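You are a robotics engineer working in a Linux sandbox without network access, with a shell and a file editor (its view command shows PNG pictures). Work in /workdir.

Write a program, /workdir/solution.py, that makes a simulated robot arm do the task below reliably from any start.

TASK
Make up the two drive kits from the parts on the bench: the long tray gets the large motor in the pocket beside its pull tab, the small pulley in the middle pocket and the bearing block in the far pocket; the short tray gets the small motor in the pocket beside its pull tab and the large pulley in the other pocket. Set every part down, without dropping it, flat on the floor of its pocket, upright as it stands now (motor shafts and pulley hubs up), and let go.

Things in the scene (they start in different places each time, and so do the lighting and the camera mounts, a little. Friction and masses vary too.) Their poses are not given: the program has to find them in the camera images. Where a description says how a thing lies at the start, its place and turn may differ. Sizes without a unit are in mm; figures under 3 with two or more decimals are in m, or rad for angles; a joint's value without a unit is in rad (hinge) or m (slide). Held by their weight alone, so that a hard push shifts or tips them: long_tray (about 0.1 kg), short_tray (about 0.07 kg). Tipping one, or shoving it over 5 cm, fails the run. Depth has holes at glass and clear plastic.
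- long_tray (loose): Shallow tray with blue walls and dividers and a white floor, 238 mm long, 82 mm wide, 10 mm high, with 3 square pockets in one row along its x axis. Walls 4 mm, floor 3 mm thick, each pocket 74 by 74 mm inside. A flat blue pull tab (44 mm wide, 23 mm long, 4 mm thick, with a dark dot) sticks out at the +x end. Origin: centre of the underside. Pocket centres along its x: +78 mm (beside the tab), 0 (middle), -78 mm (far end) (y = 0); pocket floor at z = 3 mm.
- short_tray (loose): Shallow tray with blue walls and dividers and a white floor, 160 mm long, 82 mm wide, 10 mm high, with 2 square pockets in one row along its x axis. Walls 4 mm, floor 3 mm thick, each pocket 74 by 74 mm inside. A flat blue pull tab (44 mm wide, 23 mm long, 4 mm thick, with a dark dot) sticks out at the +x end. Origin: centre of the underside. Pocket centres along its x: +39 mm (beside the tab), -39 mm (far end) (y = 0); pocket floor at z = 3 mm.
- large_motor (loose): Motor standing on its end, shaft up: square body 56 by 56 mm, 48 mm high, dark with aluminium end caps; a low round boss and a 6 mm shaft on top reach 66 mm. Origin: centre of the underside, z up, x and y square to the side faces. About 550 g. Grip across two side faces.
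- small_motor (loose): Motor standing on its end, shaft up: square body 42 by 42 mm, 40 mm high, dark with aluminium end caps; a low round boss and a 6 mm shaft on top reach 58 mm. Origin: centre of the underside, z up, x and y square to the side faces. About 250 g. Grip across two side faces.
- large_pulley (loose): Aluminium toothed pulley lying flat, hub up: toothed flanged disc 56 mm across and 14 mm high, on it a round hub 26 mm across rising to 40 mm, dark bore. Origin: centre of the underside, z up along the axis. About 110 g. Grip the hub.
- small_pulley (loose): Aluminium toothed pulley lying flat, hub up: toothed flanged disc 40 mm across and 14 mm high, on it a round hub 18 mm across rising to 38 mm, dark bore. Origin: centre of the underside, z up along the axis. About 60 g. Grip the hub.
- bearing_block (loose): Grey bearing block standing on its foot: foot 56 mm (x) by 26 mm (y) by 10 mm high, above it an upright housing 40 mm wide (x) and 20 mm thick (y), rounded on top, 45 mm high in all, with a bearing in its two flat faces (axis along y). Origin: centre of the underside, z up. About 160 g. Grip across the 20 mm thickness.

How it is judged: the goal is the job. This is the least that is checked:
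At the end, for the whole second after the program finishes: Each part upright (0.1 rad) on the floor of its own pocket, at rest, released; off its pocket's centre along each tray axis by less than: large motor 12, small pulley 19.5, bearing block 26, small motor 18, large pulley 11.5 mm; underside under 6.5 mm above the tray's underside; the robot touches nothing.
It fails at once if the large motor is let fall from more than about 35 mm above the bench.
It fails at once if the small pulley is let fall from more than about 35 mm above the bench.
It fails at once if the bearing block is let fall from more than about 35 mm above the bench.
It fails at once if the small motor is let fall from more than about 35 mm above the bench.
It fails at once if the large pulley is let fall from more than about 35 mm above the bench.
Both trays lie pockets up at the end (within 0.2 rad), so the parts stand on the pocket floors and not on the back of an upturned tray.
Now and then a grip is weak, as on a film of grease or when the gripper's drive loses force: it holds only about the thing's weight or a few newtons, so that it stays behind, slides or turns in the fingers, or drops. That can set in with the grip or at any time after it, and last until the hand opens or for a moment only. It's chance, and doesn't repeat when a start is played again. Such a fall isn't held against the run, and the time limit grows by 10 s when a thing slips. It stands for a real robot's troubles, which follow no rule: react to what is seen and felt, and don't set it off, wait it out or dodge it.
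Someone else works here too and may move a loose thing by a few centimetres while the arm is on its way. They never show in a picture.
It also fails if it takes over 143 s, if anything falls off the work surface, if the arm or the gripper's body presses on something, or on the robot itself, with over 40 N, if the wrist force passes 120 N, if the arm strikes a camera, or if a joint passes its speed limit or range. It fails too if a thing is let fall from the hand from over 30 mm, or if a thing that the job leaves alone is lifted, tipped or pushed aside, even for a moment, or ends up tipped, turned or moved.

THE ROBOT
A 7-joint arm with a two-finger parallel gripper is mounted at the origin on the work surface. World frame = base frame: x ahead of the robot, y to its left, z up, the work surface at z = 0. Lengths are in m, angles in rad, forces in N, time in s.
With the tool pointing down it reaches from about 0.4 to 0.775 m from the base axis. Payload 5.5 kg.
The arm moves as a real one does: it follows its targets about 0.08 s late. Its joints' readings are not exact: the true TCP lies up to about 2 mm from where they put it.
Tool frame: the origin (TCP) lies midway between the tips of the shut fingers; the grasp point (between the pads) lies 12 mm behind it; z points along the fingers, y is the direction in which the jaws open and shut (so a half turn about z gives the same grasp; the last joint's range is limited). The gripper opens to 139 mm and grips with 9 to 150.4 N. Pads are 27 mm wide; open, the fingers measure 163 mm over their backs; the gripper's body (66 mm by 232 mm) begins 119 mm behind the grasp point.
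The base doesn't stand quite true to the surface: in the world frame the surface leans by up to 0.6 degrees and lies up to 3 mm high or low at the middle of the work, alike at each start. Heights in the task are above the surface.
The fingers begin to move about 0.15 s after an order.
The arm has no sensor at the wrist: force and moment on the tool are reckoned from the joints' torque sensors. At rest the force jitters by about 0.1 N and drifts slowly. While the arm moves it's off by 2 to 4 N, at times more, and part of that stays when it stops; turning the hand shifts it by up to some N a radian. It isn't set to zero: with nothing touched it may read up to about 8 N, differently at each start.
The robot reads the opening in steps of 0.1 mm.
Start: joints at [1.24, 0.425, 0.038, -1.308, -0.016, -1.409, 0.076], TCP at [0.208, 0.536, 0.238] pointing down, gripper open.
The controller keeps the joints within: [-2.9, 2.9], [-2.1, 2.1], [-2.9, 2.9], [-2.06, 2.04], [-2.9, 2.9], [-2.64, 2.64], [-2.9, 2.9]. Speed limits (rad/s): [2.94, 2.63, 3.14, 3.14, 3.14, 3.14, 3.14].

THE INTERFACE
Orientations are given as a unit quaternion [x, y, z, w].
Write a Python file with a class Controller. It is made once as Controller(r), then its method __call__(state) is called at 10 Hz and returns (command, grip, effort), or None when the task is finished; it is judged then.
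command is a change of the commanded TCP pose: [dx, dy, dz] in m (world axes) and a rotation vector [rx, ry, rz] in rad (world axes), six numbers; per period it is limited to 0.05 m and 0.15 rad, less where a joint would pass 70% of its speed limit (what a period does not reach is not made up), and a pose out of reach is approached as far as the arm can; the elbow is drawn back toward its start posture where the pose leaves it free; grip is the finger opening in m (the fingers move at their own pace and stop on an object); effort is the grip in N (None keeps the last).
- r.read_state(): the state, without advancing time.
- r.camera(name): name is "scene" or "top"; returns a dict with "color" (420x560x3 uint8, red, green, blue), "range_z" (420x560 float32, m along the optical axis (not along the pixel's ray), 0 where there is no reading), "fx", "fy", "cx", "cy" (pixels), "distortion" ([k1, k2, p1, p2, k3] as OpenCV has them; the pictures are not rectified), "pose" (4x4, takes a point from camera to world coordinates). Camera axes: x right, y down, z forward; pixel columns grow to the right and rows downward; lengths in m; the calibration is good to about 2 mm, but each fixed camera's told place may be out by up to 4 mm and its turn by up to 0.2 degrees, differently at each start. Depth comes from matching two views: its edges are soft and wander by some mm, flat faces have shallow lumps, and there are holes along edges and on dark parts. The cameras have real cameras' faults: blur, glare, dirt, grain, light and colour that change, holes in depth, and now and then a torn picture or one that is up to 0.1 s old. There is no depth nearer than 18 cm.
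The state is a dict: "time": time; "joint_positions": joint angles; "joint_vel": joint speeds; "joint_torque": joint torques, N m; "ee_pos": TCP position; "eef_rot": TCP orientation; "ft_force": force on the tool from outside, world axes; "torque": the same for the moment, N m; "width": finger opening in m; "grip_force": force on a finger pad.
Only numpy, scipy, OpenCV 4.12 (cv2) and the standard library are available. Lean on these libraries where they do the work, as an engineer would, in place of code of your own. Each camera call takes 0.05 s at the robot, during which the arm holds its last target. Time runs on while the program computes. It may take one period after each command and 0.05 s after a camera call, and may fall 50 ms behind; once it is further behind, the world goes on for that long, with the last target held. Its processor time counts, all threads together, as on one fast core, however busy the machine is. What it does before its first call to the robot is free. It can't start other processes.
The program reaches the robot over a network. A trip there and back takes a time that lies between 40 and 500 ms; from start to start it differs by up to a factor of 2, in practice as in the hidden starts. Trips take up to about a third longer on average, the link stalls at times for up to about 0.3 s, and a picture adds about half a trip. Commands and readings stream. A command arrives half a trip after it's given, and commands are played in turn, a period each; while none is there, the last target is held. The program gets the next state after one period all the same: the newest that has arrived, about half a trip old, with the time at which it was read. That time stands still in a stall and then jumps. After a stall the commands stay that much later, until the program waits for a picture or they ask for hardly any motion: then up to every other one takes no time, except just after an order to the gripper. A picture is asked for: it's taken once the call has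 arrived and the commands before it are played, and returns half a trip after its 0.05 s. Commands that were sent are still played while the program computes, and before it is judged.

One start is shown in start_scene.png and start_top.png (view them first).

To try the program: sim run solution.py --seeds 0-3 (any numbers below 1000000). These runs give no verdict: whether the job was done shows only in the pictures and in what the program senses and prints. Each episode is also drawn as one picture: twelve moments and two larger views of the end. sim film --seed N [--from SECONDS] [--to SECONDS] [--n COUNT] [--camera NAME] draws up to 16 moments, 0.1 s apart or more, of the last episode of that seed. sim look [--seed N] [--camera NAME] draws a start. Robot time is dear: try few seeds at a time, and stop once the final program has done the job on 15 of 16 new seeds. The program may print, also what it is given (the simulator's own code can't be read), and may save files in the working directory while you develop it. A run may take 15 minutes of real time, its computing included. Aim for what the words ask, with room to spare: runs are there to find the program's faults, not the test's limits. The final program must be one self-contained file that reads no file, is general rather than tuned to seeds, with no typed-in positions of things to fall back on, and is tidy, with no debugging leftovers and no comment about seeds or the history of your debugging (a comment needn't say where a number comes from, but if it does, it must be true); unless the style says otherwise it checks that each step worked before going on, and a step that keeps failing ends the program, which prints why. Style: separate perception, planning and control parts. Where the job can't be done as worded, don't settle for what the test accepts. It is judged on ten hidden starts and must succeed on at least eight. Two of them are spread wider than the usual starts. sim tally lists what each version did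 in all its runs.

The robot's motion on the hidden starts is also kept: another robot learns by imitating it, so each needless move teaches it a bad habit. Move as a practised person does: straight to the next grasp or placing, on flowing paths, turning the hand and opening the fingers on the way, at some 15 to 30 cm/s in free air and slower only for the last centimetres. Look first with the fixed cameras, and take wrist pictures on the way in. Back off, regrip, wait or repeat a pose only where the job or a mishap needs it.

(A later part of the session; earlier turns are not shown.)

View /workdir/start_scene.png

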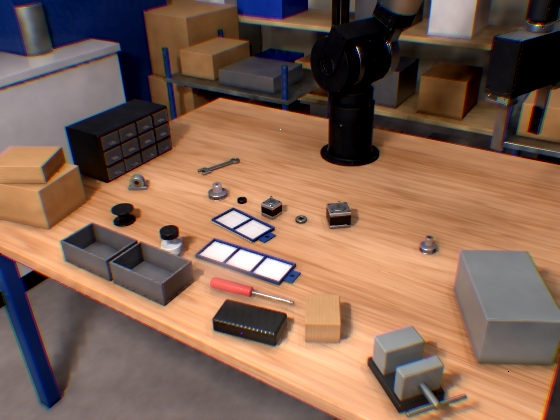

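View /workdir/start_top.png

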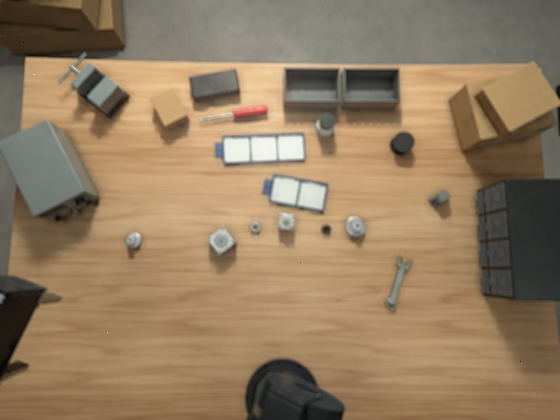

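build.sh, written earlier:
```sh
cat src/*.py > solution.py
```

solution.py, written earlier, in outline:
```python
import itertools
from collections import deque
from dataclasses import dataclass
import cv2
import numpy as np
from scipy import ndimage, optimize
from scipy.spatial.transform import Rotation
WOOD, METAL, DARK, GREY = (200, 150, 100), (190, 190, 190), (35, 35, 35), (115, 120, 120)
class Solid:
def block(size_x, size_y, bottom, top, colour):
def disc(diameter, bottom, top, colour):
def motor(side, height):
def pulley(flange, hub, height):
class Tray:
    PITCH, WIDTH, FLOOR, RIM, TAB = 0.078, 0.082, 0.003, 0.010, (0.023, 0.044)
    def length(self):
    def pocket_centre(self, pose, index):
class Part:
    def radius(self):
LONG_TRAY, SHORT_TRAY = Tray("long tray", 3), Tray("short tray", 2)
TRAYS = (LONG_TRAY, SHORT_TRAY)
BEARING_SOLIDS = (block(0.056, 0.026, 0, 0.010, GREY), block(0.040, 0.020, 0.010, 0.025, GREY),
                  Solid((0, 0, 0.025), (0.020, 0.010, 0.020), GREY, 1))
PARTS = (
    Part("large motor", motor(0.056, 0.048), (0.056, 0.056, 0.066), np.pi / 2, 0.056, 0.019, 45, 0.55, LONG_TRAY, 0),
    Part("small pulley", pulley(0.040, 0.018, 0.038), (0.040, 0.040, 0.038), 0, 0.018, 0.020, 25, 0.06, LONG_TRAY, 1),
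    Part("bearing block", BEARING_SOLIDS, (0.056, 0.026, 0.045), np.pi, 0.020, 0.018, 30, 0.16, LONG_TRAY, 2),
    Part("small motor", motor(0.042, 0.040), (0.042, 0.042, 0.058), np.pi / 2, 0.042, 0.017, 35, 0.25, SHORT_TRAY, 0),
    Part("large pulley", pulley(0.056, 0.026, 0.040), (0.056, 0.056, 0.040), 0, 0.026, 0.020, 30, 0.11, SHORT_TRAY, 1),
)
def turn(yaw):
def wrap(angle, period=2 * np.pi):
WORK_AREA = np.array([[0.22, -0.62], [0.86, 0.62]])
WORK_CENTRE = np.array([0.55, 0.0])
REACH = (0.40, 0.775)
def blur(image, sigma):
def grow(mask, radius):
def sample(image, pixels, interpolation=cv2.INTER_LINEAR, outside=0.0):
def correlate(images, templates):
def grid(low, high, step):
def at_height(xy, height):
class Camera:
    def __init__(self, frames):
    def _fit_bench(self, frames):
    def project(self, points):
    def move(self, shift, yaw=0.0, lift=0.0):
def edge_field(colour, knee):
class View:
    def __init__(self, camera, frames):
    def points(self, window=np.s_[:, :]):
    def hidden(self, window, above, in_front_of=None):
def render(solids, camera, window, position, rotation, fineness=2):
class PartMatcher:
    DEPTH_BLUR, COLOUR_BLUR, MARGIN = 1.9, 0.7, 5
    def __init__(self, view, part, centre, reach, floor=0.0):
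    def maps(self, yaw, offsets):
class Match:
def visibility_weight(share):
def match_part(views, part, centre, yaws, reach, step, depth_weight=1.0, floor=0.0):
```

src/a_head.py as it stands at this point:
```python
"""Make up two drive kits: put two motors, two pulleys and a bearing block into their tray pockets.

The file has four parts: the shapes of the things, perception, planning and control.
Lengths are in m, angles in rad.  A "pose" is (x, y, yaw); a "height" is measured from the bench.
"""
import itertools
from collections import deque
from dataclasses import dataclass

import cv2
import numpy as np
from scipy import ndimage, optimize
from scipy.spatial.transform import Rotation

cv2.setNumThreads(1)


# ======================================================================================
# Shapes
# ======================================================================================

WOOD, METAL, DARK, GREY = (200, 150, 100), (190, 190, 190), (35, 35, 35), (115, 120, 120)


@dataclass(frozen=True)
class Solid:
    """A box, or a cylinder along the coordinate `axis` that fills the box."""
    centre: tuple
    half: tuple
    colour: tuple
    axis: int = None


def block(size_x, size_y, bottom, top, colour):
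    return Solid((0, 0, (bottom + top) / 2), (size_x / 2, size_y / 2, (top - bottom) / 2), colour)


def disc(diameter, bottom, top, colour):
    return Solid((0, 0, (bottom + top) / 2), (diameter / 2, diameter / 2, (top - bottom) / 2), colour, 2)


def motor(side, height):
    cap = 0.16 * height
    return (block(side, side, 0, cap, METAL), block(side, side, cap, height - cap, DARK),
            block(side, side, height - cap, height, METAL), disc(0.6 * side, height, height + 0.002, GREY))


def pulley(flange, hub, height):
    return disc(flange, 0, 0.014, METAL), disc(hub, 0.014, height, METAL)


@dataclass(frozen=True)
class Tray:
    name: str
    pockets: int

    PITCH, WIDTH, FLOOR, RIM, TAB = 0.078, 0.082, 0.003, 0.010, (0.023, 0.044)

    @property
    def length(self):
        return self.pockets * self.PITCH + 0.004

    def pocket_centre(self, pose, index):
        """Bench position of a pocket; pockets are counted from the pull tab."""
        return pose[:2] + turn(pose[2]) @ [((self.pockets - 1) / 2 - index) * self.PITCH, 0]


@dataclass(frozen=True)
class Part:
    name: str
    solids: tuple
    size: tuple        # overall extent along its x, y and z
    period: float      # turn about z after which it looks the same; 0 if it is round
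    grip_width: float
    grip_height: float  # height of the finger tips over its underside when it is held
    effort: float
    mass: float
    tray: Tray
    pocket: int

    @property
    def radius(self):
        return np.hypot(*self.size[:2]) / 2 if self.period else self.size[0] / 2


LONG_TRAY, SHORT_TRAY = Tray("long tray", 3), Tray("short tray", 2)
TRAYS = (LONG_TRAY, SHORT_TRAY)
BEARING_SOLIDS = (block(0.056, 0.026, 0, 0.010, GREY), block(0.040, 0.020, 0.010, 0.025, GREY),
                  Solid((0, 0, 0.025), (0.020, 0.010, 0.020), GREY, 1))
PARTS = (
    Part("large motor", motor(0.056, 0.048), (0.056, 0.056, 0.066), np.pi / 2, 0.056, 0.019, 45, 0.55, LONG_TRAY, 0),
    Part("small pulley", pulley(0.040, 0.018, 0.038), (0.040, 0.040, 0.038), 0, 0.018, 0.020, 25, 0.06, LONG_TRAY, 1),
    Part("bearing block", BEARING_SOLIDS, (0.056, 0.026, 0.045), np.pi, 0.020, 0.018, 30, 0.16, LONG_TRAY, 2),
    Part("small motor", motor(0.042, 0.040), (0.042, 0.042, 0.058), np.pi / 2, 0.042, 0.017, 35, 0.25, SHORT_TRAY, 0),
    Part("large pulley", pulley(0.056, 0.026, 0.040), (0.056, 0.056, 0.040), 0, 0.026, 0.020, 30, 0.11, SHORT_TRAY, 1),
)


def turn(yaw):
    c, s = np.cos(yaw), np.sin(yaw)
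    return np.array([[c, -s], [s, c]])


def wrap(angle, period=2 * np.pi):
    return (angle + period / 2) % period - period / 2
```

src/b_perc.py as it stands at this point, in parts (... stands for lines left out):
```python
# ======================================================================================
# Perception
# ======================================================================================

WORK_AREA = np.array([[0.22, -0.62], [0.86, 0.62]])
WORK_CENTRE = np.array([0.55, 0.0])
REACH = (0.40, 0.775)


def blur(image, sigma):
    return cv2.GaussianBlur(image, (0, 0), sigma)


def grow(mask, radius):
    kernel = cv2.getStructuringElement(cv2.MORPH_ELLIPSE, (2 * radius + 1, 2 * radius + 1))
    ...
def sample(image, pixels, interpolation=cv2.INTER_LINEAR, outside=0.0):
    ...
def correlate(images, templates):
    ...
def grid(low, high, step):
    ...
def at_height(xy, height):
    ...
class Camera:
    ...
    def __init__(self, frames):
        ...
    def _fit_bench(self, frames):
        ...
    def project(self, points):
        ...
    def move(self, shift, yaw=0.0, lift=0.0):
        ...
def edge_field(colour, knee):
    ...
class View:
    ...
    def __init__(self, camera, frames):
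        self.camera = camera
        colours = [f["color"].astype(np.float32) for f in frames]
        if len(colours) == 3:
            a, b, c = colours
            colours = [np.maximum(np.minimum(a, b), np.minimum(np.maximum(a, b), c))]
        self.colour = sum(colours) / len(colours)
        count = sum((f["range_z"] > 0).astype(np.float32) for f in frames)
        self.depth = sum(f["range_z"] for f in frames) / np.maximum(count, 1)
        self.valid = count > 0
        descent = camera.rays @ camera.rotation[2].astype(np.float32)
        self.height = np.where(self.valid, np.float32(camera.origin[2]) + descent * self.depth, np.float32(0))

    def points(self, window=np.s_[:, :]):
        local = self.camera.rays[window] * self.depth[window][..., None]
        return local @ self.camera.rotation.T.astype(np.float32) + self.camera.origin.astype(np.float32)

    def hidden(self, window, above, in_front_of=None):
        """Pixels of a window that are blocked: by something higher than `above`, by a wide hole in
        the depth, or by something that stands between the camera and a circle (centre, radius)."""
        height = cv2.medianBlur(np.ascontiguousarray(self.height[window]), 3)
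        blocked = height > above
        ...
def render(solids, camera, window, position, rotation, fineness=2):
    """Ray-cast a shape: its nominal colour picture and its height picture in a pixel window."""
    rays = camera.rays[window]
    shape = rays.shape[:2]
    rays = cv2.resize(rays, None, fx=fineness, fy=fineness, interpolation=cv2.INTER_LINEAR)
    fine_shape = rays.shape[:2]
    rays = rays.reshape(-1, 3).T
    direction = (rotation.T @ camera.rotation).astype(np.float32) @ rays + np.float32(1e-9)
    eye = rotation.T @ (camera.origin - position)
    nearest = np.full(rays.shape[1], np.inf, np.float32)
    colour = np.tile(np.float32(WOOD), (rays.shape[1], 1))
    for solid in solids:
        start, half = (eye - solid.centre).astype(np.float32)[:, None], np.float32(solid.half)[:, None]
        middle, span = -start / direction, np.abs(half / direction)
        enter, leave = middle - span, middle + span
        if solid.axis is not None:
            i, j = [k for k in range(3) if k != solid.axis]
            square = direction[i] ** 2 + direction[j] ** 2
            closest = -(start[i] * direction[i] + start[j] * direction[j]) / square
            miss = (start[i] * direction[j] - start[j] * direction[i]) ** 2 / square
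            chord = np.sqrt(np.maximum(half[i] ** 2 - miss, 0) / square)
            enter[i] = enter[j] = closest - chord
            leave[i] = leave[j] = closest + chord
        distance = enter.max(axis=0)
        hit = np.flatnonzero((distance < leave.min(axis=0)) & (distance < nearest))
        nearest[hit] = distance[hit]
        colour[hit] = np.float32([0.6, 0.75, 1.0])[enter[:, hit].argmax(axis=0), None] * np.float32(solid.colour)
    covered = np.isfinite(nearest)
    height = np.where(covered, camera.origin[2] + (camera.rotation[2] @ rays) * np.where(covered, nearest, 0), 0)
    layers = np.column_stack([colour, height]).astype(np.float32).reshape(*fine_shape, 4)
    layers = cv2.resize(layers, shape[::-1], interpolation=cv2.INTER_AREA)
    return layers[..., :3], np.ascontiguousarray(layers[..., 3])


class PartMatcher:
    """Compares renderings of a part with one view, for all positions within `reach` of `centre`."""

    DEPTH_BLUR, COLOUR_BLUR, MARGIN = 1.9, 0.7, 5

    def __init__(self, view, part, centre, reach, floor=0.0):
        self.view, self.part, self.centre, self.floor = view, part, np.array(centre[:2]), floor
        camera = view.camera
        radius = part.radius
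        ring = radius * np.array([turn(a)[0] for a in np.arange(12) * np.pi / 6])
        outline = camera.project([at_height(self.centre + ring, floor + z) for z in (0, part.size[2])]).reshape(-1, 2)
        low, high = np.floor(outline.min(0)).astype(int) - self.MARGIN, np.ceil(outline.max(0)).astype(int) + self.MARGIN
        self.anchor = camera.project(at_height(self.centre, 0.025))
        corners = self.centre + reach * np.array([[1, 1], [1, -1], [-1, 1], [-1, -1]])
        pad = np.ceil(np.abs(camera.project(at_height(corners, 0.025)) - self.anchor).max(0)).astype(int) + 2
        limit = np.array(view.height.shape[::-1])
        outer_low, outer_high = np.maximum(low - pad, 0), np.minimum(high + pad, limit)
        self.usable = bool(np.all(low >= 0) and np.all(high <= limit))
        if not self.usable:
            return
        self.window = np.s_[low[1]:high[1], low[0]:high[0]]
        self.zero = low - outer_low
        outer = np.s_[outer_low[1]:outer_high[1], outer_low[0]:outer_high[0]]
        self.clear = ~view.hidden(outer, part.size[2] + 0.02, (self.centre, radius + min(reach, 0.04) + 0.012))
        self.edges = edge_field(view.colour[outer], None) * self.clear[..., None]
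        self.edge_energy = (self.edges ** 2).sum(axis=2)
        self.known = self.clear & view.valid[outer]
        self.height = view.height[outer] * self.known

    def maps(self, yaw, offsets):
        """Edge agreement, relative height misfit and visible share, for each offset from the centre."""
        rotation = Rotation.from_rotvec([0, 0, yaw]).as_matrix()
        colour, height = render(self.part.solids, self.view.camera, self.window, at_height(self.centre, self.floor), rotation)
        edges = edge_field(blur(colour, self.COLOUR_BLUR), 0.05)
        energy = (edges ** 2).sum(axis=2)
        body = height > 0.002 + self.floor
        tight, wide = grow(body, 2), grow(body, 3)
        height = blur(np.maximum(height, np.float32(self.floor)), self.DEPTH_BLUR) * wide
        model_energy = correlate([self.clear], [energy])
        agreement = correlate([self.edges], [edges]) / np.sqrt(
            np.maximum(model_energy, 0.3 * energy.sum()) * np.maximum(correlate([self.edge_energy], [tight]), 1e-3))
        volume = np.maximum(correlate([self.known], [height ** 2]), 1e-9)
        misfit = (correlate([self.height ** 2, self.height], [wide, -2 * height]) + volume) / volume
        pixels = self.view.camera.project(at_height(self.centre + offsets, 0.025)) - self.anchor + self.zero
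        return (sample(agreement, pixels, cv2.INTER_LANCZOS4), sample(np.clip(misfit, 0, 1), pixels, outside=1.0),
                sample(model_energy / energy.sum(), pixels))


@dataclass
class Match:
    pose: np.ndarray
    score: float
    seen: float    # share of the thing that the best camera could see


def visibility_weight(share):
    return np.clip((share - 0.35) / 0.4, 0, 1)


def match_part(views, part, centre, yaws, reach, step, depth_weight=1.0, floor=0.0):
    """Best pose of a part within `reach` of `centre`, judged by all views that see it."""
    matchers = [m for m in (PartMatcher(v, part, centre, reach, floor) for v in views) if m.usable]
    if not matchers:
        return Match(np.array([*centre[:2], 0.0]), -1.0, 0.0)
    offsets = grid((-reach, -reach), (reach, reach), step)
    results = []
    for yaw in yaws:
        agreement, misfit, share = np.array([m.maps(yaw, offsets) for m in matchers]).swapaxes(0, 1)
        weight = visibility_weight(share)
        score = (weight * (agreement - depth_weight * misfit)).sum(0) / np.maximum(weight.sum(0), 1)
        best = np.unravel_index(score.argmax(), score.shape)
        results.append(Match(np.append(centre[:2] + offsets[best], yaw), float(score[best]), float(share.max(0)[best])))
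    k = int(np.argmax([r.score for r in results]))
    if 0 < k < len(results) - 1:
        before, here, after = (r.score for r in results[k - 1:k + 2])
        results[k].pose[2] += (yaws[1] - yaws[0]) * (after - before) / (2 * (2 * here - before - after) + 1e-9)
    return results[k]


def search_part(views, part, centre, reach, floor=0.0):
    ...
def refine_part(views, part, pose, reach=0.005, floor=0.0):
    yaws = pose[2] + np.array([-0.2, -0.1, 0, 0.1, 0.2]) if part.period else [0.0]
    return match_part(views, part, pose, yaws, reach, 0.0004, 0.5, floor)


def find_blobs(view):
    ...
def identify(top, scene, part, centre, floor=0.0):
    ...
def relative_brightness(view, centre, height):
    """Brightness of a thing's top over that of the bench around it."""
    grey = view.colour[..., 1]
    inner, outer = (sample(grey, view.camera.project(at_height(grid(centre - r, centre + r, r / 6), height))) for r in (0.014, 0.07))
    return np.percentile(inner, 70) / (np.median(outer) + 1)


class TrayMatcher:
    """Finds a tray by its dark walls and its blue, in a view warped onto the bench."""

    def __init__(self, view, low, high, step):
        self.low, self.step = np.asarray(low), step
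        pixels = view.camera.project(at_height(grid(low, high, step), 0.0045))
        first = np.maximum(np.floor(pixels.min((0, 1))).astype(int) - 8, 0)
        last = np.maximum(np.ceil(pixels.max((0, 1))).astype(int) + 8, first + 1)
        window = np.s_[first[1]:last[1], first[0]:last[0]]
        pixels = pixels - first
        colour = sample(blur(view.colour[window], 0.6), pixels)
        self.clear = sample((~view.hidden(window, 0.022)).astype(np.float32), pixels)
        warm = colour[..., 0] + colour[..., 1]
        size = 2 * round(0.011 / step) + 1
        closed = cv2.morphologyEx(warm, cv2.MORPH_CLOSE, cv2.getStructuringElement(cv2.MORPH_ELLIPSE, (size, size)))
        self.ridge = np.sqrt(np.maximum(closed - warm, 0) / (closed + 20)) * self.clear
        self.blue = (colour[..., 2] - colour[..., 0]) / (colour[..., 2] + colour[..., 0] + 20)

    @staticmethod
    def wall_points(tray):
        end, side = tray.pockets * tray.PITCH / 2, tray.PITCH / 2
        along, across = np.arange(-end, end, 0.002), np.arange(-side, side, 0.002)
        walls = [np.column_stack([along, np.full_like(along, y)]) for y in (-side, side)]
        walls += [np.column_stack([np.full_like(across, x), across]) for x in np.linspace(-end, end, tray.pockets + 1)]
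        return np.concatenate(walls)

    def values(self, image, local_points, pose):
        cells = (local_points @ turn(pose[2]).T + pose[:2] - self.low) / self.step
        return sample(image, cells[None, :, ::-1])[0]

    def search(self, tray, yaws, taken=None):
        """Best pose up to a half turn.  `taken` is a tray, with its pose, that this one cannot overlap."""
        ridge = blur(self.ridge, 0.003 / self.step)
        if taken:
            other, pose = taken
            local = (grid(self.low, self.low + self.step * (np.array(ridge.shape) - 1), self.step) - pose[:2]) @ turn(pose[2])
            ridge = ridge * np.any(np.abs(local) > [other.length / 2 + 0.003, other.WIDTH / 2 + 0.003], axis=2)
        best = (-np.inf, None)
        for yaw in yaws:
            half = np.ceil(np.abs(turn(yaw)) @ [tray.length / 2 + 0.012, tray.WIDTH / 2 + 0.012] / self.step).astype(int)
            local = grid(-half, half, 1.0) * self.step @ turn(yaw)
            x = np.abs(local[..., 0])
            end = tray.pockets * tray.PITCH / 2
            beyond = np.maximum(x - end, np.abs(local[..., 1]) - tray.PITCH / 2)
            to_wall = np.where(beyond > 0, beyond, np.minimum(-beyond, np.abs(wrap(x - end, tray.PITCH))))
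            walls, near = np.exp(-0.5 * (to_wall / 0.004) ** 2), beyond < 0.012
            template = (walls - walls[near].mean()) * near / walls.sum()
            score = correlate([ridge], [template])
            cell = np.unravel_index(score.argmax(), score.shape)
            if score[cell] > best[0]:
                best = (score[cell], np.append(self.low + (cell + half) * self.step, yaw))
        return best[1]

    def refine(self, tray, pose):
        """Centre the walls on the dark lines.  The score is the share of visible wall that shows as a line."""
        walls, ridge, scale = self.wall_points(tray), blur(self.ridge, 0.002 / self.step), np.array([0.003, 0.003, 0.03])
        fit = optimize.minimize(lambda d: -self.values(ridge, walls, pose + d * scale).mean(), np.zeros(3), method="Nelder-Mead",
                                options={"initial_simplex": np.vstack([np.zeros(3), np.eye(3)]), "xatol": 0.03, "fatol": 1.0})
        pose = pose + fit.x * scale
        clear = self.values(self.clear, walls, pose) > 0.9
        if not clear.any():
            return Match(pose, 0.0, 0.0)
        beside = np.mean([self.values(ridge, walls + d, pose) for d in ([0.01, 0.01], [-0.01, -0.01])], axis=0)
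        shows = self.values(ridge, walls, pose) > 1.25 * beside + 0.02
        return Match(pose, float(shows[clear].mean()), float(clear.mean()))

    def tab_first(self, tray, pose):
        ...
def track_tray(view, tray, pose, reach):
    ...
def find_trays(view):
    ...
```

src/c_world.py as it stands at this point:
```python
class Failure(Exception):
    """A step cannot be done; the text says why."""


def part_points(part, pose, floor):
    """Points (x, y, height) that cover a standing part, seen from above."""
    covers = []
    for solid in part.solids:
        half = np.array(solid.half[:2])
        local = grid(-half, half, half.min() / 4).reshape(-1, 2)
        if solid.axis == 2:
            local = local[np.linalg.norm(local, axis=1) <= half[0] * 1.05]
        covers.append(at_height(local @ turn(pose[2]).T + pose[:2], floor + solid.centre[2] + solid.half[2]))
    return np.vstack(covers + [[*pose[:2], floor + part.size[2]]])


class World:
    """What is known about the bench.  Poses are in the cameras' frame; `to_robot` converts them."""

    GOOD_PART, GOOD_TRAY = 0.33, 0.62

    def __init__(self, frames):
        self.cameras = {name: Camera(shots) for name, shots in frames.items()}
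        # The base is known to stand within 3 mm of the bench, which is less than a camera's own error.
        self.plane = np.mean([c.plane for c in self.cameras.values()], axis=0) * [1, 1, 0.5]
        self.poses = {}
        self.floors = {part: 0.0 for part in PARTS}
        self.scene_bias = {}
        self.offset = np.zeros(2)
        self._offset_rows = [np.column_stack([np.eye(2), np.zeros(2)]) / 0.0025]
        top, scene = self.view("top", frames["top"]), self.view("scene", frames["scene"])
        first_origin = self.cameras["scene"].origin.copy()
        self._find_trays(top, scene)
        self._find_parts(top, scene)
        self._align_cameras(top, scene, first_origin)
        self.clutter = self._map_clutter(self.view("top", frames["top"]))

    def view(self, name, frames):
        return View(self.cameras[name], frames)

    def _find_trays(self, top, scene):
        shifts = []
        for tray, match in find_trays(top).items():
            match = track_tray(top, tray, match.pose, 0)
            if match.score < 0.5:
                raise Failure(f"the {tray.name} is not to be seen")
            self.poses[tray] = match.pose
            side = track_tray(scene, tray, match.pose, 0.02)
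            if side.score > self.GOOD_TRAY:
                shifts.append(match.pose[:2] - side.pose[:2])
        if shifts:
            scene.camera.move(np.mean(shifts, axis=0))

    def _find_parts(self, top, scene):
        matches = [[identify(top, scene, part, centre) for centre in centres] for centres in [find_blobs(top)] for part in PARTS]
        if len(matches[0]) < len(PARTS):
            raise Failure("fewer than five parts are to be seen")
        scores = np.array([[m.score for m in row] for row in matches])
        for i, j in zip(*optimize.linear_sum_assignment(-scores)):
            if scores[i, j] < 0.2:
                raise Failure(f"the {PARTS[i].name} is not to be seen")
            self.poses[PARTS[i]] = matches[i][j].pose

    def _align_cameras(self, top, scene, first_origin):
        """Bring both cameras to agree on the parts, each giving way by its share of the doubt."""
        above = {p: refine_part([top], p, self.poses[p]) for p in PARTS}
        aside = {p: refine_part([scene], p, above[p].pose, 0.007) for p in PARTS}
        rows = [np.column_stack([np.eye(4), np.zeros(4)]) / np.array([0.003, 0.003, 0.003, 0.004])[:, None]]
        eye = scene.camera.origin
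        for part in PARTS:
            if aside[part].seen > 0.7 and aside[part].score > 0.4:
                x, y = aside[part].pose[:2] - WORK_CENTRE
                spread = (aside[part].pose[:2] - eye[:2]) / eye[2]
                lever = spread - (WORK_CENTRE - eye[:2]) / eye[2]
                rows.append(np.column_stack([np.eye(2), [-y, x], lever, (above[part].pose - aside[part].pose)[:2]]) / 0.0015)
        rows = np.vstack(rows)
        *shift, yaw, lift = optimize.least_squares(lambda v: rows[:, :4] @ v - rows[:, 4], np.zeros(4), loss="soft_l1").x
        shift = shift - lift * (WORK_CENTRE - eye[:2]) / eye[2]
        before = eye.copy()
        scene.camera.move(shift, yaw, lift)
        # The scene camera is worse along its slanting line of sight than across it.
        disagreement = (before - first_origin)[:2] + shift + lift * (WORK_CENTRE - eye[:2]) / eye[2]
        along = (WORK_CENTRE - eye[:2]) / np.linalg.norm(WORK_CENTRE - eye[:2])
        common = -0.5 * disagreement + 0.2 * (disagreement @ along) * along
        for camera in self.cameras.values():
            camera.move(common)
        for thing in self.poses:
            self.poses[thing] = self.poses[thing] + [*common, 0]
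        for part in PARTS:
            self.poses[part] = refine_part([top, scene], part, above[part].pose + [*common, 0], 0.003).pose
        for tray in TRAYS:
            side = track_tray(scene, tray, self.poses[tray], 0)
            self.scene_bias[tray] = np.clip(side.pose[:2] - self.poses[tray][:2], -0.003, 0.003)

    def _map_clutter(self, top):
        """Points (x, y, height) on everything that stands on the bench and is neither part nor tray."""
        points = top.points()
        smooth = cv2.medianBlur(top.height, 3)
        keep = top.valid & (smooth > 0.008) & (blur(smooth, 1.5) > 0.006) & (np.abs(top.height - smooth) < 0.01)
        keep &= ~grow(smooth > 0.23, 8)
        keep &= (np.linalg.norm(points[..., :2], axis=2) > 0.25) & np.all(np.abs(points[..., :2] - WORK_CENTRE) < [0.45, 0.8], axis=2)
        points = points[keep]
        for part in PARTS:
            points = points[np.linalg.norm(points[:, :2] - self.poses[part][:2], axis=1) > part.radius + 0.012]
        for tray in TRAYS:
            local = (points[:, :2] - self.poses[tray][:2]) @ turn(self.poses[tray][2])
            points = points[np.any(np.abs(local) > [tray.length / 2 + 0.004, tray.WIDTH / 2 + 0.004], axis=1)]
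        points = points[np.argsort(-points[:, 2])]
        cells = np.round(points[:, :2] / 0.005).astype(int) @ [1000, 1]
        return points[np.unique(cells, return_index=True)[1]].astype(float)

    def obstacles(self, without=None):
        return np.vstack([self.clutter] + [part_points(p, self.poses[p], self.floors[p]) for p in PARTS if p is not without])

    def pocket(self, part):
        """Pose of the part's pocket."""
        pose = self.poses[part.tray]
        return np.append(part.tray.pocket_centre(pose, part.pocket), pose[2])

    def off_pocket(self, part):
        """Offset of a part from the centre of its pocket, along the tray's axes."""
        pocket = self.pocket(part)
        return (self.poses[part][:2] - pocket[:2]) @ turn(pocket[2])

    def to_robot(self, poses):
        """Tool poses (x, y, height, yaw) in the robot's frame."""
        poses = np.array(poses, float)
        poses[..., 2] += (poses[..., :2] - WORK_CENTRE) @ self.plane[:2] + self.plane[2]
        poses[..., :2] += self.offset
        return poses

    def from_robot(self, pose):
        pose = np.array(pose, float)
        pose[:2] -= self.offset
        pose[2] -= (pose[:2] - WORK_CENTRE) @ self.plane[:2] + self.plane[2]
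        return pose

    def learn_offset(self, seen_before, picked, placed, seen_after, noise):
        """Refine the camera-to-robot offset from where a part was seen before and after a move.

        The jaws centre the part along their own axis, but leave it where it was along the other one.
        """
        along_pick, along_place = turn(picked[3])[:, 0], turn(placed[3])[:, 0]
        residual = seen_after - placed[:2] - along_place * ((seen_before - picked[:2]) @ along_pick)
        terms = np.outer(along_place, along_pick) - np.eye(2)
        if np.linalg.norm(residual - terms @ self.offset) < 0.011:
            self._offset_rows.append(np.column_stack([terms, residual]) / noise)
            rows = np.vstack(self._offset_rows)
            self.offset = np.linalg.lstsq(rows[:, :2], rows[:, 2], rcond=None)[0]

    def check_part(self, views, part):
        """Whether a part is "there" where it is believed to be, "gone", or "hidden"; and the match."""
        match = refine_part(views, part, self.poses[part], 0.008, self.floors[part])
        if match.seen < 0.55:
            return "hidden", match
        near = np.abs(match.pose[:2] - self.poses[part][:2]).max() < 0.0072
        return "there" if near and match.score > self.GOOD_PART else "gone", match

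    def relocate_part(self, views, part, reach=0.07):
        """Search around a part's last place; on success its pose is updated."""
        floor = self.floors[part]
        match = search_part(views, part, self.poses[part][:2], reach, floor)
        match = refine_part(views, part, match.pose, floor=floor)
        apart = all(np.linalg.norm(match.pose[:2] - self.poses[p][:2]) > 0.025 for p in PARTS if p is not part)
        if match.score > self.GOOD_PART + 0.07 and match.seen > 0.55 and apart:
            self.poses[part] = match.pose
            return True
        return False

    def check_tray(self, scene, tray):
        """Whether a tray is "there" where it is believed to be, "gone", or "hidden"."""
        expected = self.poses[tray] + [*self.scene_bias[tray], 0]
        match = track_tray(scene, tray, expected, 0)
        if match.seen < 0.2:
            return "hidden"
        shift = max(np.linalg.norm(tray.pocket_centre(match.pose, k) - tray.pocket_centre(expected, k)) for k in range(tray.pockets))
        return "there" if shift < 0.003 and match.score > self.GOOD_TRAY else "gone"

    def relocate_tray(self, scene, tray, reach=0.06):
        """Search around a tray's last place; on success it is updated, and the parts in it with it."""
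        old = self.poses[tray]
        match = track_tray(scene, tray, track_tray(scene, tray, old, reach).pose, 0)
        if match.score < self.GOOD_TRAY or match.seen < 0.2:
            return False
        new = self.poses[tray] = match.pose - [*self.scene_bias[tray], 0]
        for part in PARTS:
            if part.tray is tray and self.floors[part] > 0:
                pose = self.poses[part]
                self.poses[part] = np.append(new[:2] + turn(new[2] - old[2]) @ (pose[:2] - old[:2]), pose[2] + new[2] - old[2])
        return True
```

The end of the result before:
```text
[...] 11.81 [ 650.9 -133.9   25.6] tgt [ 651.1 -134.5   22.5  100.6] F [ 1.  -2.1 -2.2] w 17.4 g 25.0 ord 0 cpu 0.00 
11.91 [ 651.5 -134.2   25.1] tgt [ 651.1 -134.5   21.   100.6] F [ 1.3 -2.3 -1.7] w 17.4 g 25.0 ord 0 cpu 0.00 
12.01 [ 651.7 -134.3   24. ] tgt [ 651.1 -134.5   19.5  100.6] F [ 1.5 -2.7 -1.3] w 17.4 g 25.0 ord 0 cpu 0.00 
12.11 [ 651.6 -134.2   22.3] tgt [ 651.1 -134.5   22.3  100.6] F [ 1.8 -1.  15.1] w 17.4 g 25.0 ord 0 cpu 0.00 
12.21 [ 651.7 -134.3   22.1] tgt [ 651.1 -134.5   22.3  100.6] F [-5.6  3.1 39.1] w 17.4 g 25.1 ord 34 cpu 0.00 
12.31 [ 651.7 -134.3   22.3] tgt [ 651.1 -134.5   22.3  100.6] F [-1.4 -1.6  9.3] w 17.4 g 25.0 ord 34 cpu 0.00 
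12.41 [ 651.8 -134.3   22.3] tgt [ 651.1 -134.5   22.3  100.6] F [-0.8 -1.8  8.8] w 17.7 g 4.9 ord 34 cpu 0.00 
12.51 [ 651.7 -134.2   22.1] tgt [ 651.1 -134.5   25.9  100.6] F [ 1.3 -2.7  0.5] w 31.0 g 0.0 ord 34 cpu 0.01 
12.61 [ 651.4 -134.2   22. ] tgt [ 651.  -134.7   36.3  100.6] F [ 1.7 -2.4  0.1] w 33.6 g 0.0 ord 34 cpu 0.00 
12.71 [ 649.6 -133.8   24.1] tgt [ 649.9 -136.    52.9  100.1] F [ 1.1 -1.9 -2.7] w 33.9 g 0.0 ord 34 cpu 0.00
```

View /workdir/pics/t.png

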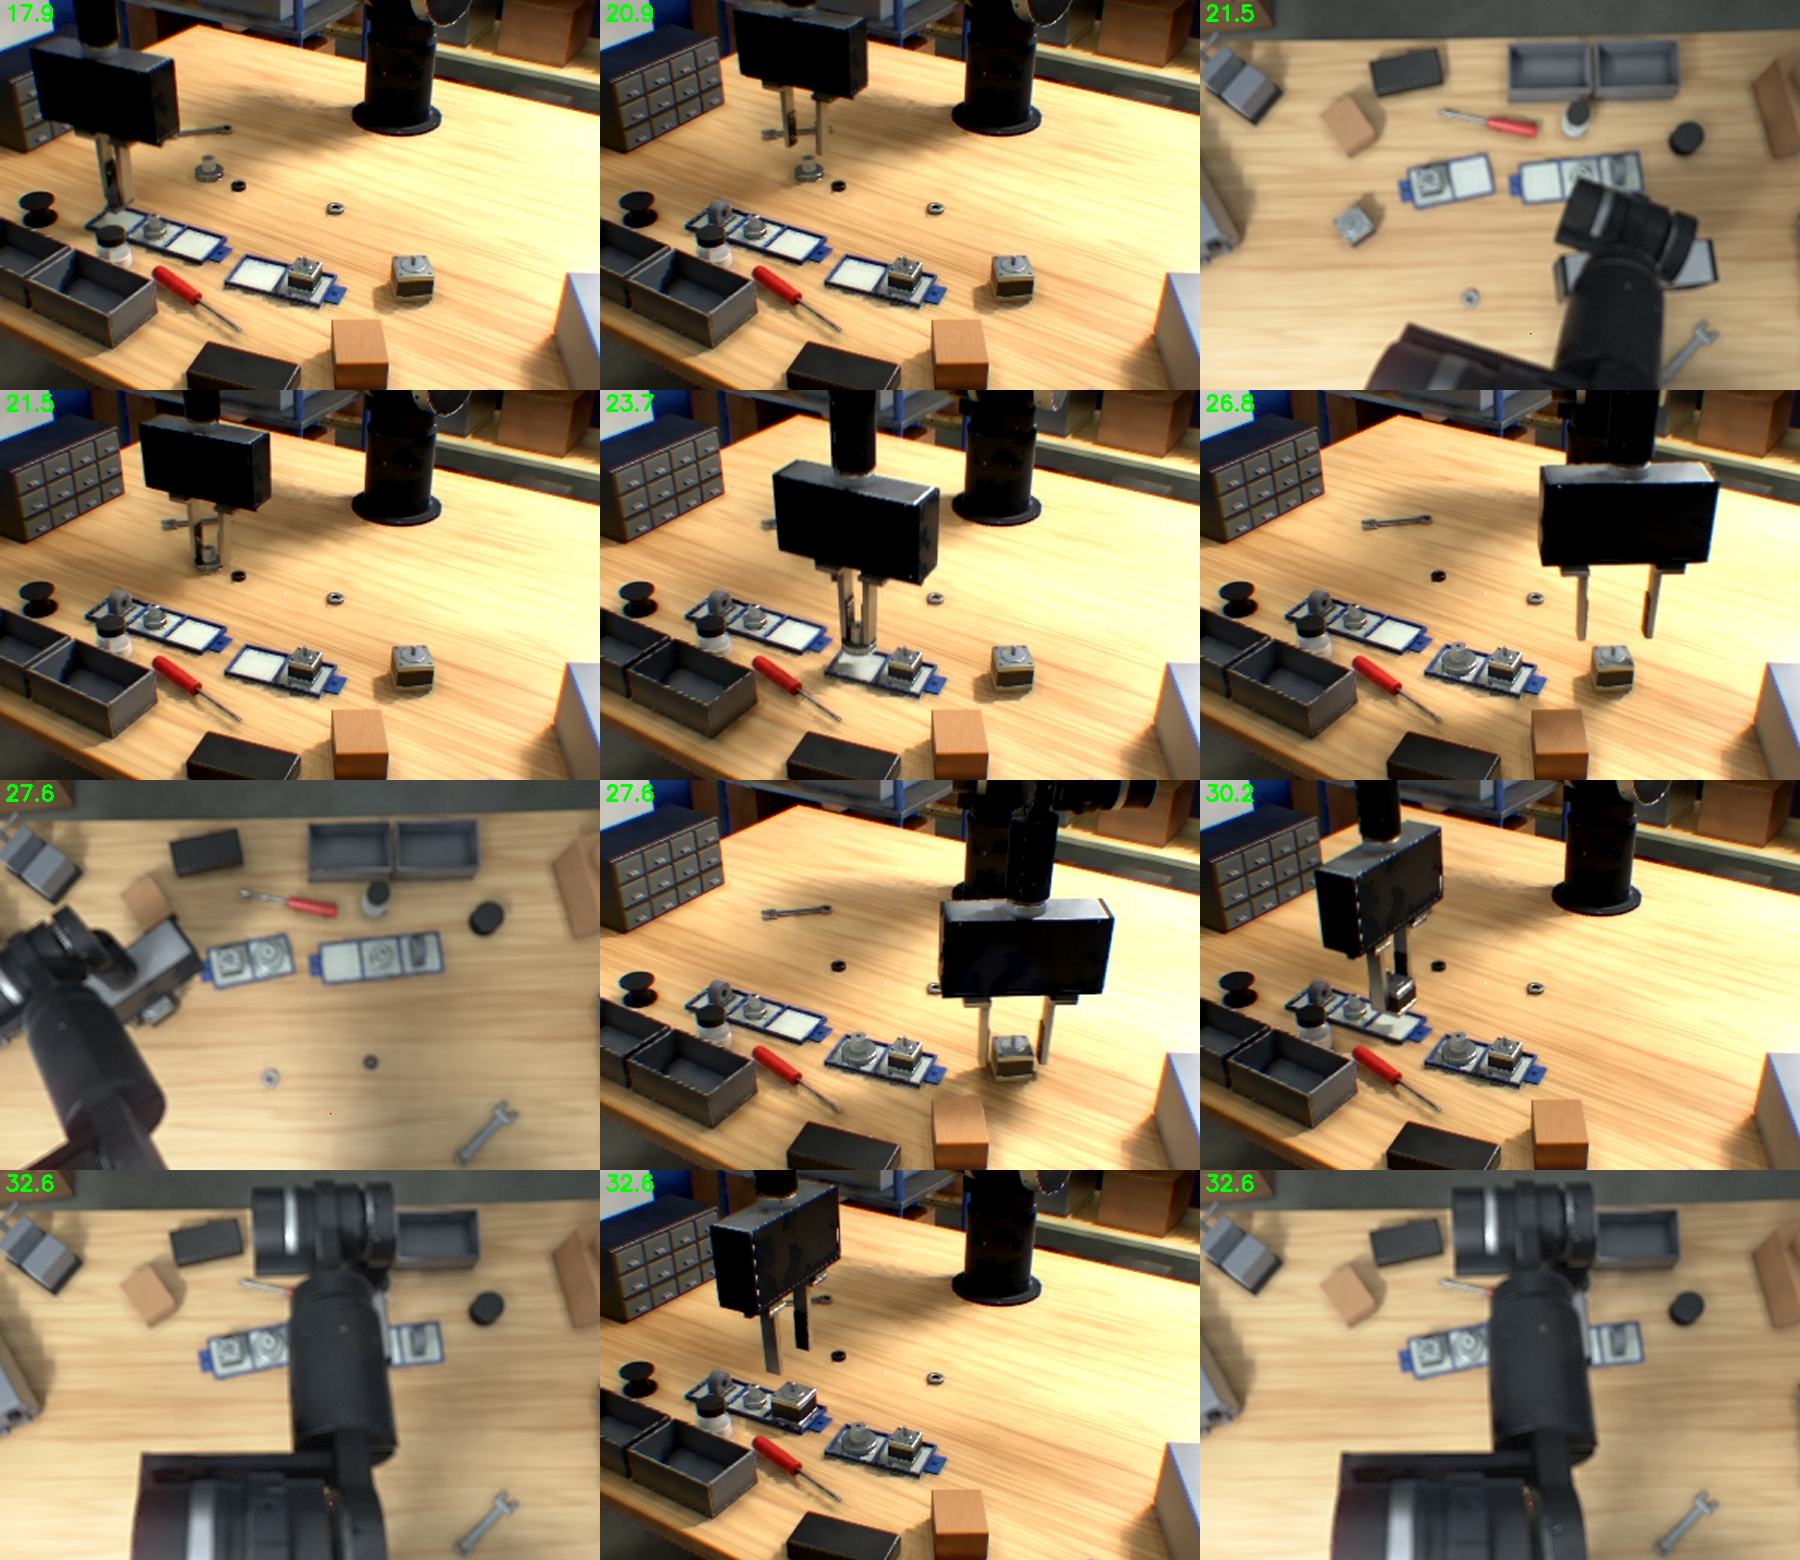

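```bash
cd /workdir; cat > t5.py <<'E'
import pickle,sys
from solution import *
np.set_printoptions(precision=1,suppress=True,linewidth=200)
rows=[]
for s in (0,1):
    L=pickle.load(open(f'data/r{s}.pkl','rb'));F=L['frames']
    w=World({'top':[f for k,n,f in F[:3]],'scene':[f for k,n,f in F[3:5]]})
    tops=[i for i,(k,n,f) in enumerate(F) if n=='top' and k>0]
    for i in tops[2:4]:
        top=w.view('top',[F[i][2]]);sc=w.view('scene',[F[i+1][2]])
        r=[]
        for t in TRAYS:
            g=grid((-.05,-.13),(.05,.13),.0005)[...,::-1]@turn(w.poses[t][2]).T+w.poses[t][:2]
            im=sample(top.colour,top.camera.project(at_height(g,.012)),cv2.INTER_CUBIC).clip(0,255).astype('u1')
            for p in PARTS:
                if p.tray is t:
                    x=int((((t.pockets-1)/2-p.pocket)*.078+.13)/.0005);cv2.circle(im,(x,100),int(p.size[0]/.001),(255,0,0),1)
            r.append(im)
        rows.append(np.hstack(r))
        for p in PARTS:
            pk=w.pocket(p)
            ms=[search_part([v],p,pk[:2],.014,.003) for v in (top,sc)];ms=[refine_part([v],p,m.pose,floor=.003) for v,m in zip((top,sc),ms)]
            print(s,i,p.name,*[((m.pose-pk)[:2]*1e3,round(m.score,2),round(m.seen,2)) for m in ms if m.score>0])
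cv2.imwrite('pics/t.png',np.vstack(rows)[:,:,::-1])
E
python3 t5.py
```

View /workdir/pics/t.png

```text
0 16 large motor (array([-8.2, -0.6]), 0.24, 1.0)
0 16 small pulley (array([-0.6,  1.8]), 0.32, 1.0)
0 16 bearing block (array([-8.2,  2.2]), 0.46, 1.0) (array([0.2, 8.2]), 0.48, 0.82)
0 16 small motor (array([1.8, 2.6]), 0.65, 1.0) (array([3.4, 1. ]), 0.48, 1.0)
0 16 large pulley (array([6.2, 2.2]), 0.4, 1.0) (array([2.2, 1.4]), 0.5, 1.0)
0 20 large motor (array([-9.4,  1. ]), 0.2, 0.91)
0 20 small pulley (array([ 5. , -1.4]), 0.28, 1.0) (array([3. , 2.6]), 0.34, 0.92)
0 20 bearing block (array([-7. ,  0.6]), 0.56, 1.0) (array([-1.4,  6.6]), 0.5, 0.75)
0 20 small motor (array([1.8, 2.6]), 0.65, 1.0) (array([4.2, 1. ]), 0.49, 1.0)
0 20 large pulley (array([5.8, 2.2]), 0.41, 1.0) (array([2.2, 2.2]), 0.51, 1.0)
1 16 large motor (array([-9.8,  1.4]), 0.35, 0.99)
1 16 small pulley (array([ 11., -11.]), 0.13, 0.61) (array([3.4, 4.6]), 0.39, 1.0)
1 16 bearing block (array([-6.2,  5.8]), 0.56, 0.78) (array([1.4, 7.8]), 0.46, 0.71)
1 16 small motor (array([ 1. , -0.2]), 0.72, 1.0) (array([2.2, 0.2]), 0.53, 1.0)
1 16 large pulley (array([-2.6, -1.8]), 0.24, 1.0)
1 20 large motor (array([-9.4,  3. ]), 0.31, 1.0)
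1 20 small pulley (array([1. , 3.4]), 0.37, 1.0) (array([1.8, 3. ]), 0.44, 1.0)
1 20 bearing block (array([2.2, 6.2]), 0.56, 1.0) (array([1. , 6.6]), 0.38, 0.66)
1 20 small motor (array([-0.2,  1.4]), 0.68, 1.0) (array([ 1. , -0.2]), 0.55, 1.0)
1 20 large pulley (array([-3. ,  1.4]), 0.33, 1.0) (array([2.6, 3. ]), 0.51, 1.0)
```

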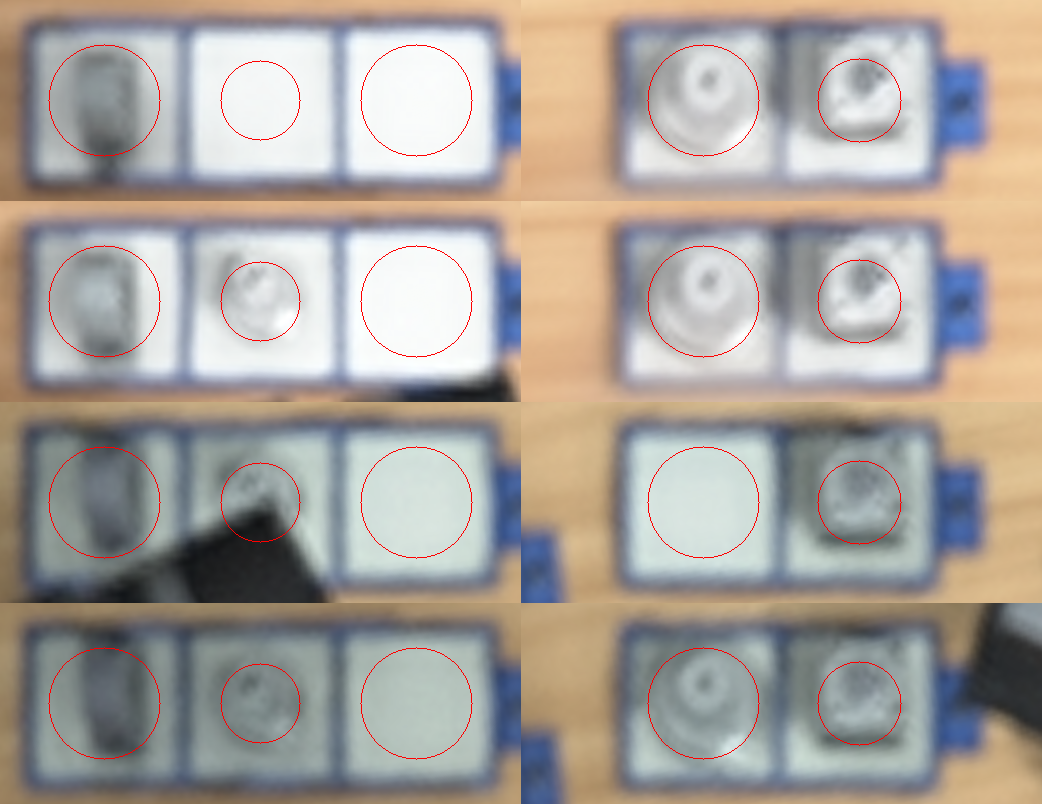

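```bash
cd /workdir; python3 - <<'E'
def sub(p,*pairs):
    s=open(p).read()
    for a,b in pairs:
        assert s.count(a)==1,(p,a,s.count(a))
        s=s.replace(a,b)
    open(p,'w').write(s)
sub('src/a_head.py',
('''        return pose[:2] + turn(pose[2]) @ [((self.pockets - 1) / 2 - index) * self.PITCH, 0]
''','''        return pose[:2] + turn(pose[2]) @ [((self.pockets - 1) / 2 - index) * self.PITCH, 0]

    def covers(self, pose, points, margin=0.0):
        local = (points - pose[:2]) @ turn(pose[2])
        return np.all(np.abs(local) < [self.length / 2 + margin, self.WIDTH / 2 + margin], axis=-1)

    def wall_points(self):
        """Points along the centre lines of walls and dividers, in the tray's own frame."""
        end, side = self.pockets * self.PITCH / 2, self.PITCH / 2
        along, across = np.arange(-end, end, 0.002), np.arange(-side, side, 0.002)
        walls = [np.column_stack([along, np.full_like(along, y)]) for y in (-side, side)]
        walls += [np.column_stack([np.full_like(across, x), across]) for x in np.linspace(-end, end, self.pockets + 1)]
        return np.concatenate(walls)


@dataclass(frozen=True)
class Grip:
    width: float
    height: float       # of the finger tips over the part's underside
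    yaw: float = 0.0    # of the hand against the part
    penalty: float = 0.0
'''),
("PITCH, WIDTH, FLOOR, RIM, TAB = 0.078, 0.082, 0.003, 0.010, (0.023, 0.044)","PITCH, WIDTH, POCKET, FLOOR = 0.078, 0.082, 0.074, 0.003"),
('''    grip_width: float
    grip_height: float  # height of the finger tips over its underside when it is held
    effort: float
    mass: float
''','''    grips: tuple
    effort: float
'''),
("@dataclass(frozen=True)\nclass Part","@dataclass(frozen=True, eq=False)\nclass Part"),
)
s=open('src/a_head.py').read()
a=s.index('PARTS = (');b=s.index('def turn')
s=s[:a]+'''# The second grip, across the housing's width, is for when the gripper's body has no room for the first.
BEARING_GRIPS = (Grip(0.020, 0.018), Grip(0.040, 0.017, np.pi / 2, 4.0))
PARTS = (
    Part("large motor", motor(0.056, 0.048), (0.056, 0.056, 0.066), np.pi / 2, (Grip(0.056, 0.019),), 40, LONG_TRAY, 0),
    Part("small pulley", pulley(0.040, 0.018, 0.038), (0.040, 0.040, 0.038), 0, (Grip(0.018, 0.020),), 25, LONG_TRAY, 1),
    Part("bearing block", BEARING_SOLIDS, (0.056, 0.026, 0.045), np.pi, BEARING_GRIPS, 30, LONG_TRAY, 2),
    Part("small motor", motor(0.042, 0.040), (0.042, 0.042, 0.058), np.pi / 2, (Grip(0.042, 0.017),), 35, SHORT_TRAY, 0),
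    Part("large pulley", pulley(0.056, 0.026, 0.040), (0.056, 0.056, 0.040), 0, (Grip(0.026, 0.020),), 30, SHORT_TRAY, 1),
)


'''+s[b:]
open('src/a_head.py','w').write(s)
s=open('src/b_perc.py').read()
a=s.index('    @staticmethod\n    def wall_points');b=s.index('    def values(')
s=s[:a]+s[b:]
open('src/b_perc.py','w').write(s)
sub('src/b_perc.py',
("self.wall_points(tray)","tray.wall_points()"),
('''            local = (grid(self.low, self.low + self.step * (np.array(ridge.shape) - 1), self.step) - pose[:2]) @ turn(pose[2])
            ridge = ridge * np.any(np.abs(local) > [other.length / 2 + 0.003, other.WIDTH / 2 + 0.003], axis=2)
''','''            ridge = ridge * ~other.covers(pose, self.cells, 0.003)
'''),
('''        self.low, self.step = np.asarray(low), step
        pixels = view.camera.project(at_height(grid(low, high, step), 0.0045))
''','''        self.low, self.step, self.cells = np.asarray(low), step, grid(low, high, step)
        pixels = view.camera.project(at_height(self.cells, WALL_LINE_HEIGHT))
'''),
('''REACH = (0.40, 0.775)
''','''REACH = (0.40, 0.775)
WALL_LINE_HEIGHT = 0.0045    # where a tray wall looks darkest
'''),
('''        self.height = np.where(self.valid, np.float32(camera.origin[2]) + descent * self.depth, np.float32(0))
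''','''        self.height = np.where(self.valid, np.float32(camera.origin[2]) + descent * self.depth, np.float32(0))
        self.walls = np.zeros(self.valid.shape, bool)

    def mark_walls(self, points):
        """Note where tray walls are, so that their edges are not taken for a part's."""
        pixels = self.camera.project(np.vstack([at_height(points, z) for z in (0.002, 0.009)]))
        column, row = np.clip(np.round(pixels).astype(int), 0, np.array(self.walls.shape[::-1]) - 1).T
        self.walls[:] = False
        self.walls[row, column] = True
        self.walls = grow(self.walls, 2)
'''),
('''        self.edges = edge_field(view.colour[outer], None) * self.clear[..., None]
''','''        self.plain = self.clear & ~view.walls[outer]
        self.edges = edge_field(view.colour[outer], None) * self.plain[..., None]
'''),
('''        model_energy = correlate([self.clear], [energy])
        agreement = correlate([self.edges], [edges]) / np.sqrt(
            np.maximum(model_energy, 0.3 * energy.sum()) * np.maximum(correlate([self.edge_energy], [tight]), 1e-3))
''','''        model_energy = np.maximum(correlate([self.plain], [energy]), 0.25 * energy.sum())
        agreement = correlate([self.edges], [edges]) / np.sqrt(model_energy * np.maximum(correlate([self.edge_energy], [tight]), 1e-3))
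'''),
("sample(model_energy / energy.sum(), pixels))","sample(correlate([self.clear], [energy]) / energy.sum(), pixels))"),
('''    seen: float    # share of the thing that the best camera could see
''','''    seen: float            # share of the thing that the best camera could see
    misfit: float = 1.0    # of a part's height picture: 0 is perfect, 1 is as bad as an empty bench
'''),
('''        results.append(Match(np.append(centre[:2] + offsets[best], yaw), float(score[best]), float(share.max(0)[best])))
''','''        mean_misfit = ((weight + 1e-6) * misfit).sum(0) / (weight + 1e-6).sum(0)
        results.append(Match(np.append(centre[:2] + offsets[best], yaw), score[best], share.max(0)[best], mean_misfit[best]))
'''),
("return match_part(views, part, pose, yaws, reach, 0.0004, 0.5, floor)","return match_part(views, part, pose, yaws, reach, 0.0004, 1.0, floor)"),
("yaws, reach, 0.0004, 1.0, floor)","yaws, reach, 0.0004, floor)"),
("step, depth_weight=1.0, floor=0.0","step, floor=0.0"),
("agreement - depth_weight * misfit","agreement - misfit"),
)
sub('src/c_world.py',
('''        return View(self.cameras[name], frames)
''','''        view = View(self.cameras[name], frames)
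        self._mark_walls(view)
        return view

    def _mark_walls(self, view):
        walls = [t.wall_points() @ turn(self.poses[t][2]).T + self.poses[t][:2] for t in TRAYS if t in self.poses]
        if walls:
            view.mark_walls(np.vstack(walls))
'''),
('''            scene.camera.move(np.mean(shifts, axis=0))
''','''            scene.camera.move(np.mean(shifts, axis=0))
        self._mark_walls(top)
        self._mark_walls(scene)
'''),
('''            local = (points[:, :2] - self.poses[tray][:2]) @ turn(self.poses[tray][2])
            points = points[np.any(np.abs(local) > [tray.length / 2 + 0.004, tray.WIDTH / 2 + 0.004], axis=1)]
''','''            points = points[~tray.covers(self.poses[tray], points[:, :2], 0.004)]
'''))
E
sh build.sh; sed -i 's/round(m.score,2),round(m.seen,2))/"%.2f %.2f %.2f"%(m.score,m.seen,m.misfit))/' t5.py; python3 t5.py
```

```text
0 16 large motor
0 16 small pulley
0 16 bearing block (array([-7.8,  2.2]), '0.55 1.00 0.06') (array([1.4, 7. ]), '0.61 0.81 0.05')
0 16 small motor (array([2.2, 1.8]), '0.58 1.00 0.07') (array([3.8, 0.6]), '0.63 1.00 0.05')
0 16 large pulley (array([5.8, 1.8]), '0.24 1.00 0.07') (array([-1.4, -1. ]), '0.56 1.00 0.08')
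0 20 large motor
0 20 small pulley (array([ 3.8, -0.2]), '0.17 1.00 0.12') (array([ 0.2, -1.8]), '0.64 0.90 0.06')
0 20 bearing block (array([-8.2,  1.4]), '0.58 1.00 0.06') (array([-1.8,  4.2]), '0.65 0.75 0.03')
0 20 small motor (array([2.2, 1.4]), '0.58 1.00 0.06') (array([3.8, 0.6]), '0.64 1.00 0.06')
0 20 large pulley (array([3. , 1.8]), '0.27 1.00 0.06') (array([-1.8,  0.2]), '0.57 1.00 0.05')
1 16 large motor
1 16 small pulley (array([2.6, 2.6]), '0.48 1.00 0.16')
1 16 bearing block (array([-4.2,  6.2]), '0.51 0.81 0.07') (array([2.2, 6.6]), '0.67 0.71 0.02')
1 16 small motor (array([1. , 0.2]), '0.70 1.00 0.02') (array([ 1., -1.]), '0.65 1.00 0.06')
1 16 large pulley
1 20 large motor
1 20 small pulley (array([0.6, 3.8]), '0.31 1.00 0.06') (array([-0.2,  0.6]), '0.55 1.00 0.10')
1 20 bearing block (array([3.8, 6.2]), '0.64 1.00 0.03') (array([1., 5.]), '0.58 0.67 0.05')
1 20 small motor (array([0.2, 1.4]), '0.67 1.00 0.03') (array([ 1., -1.]), '0.67 1.00 0.03')
1 20 large pulley (array([-1.4,  1.8]), '0.22 1.00 0.11') (array([1.8, 2.2]), '0.55 1.00 0.06')
```

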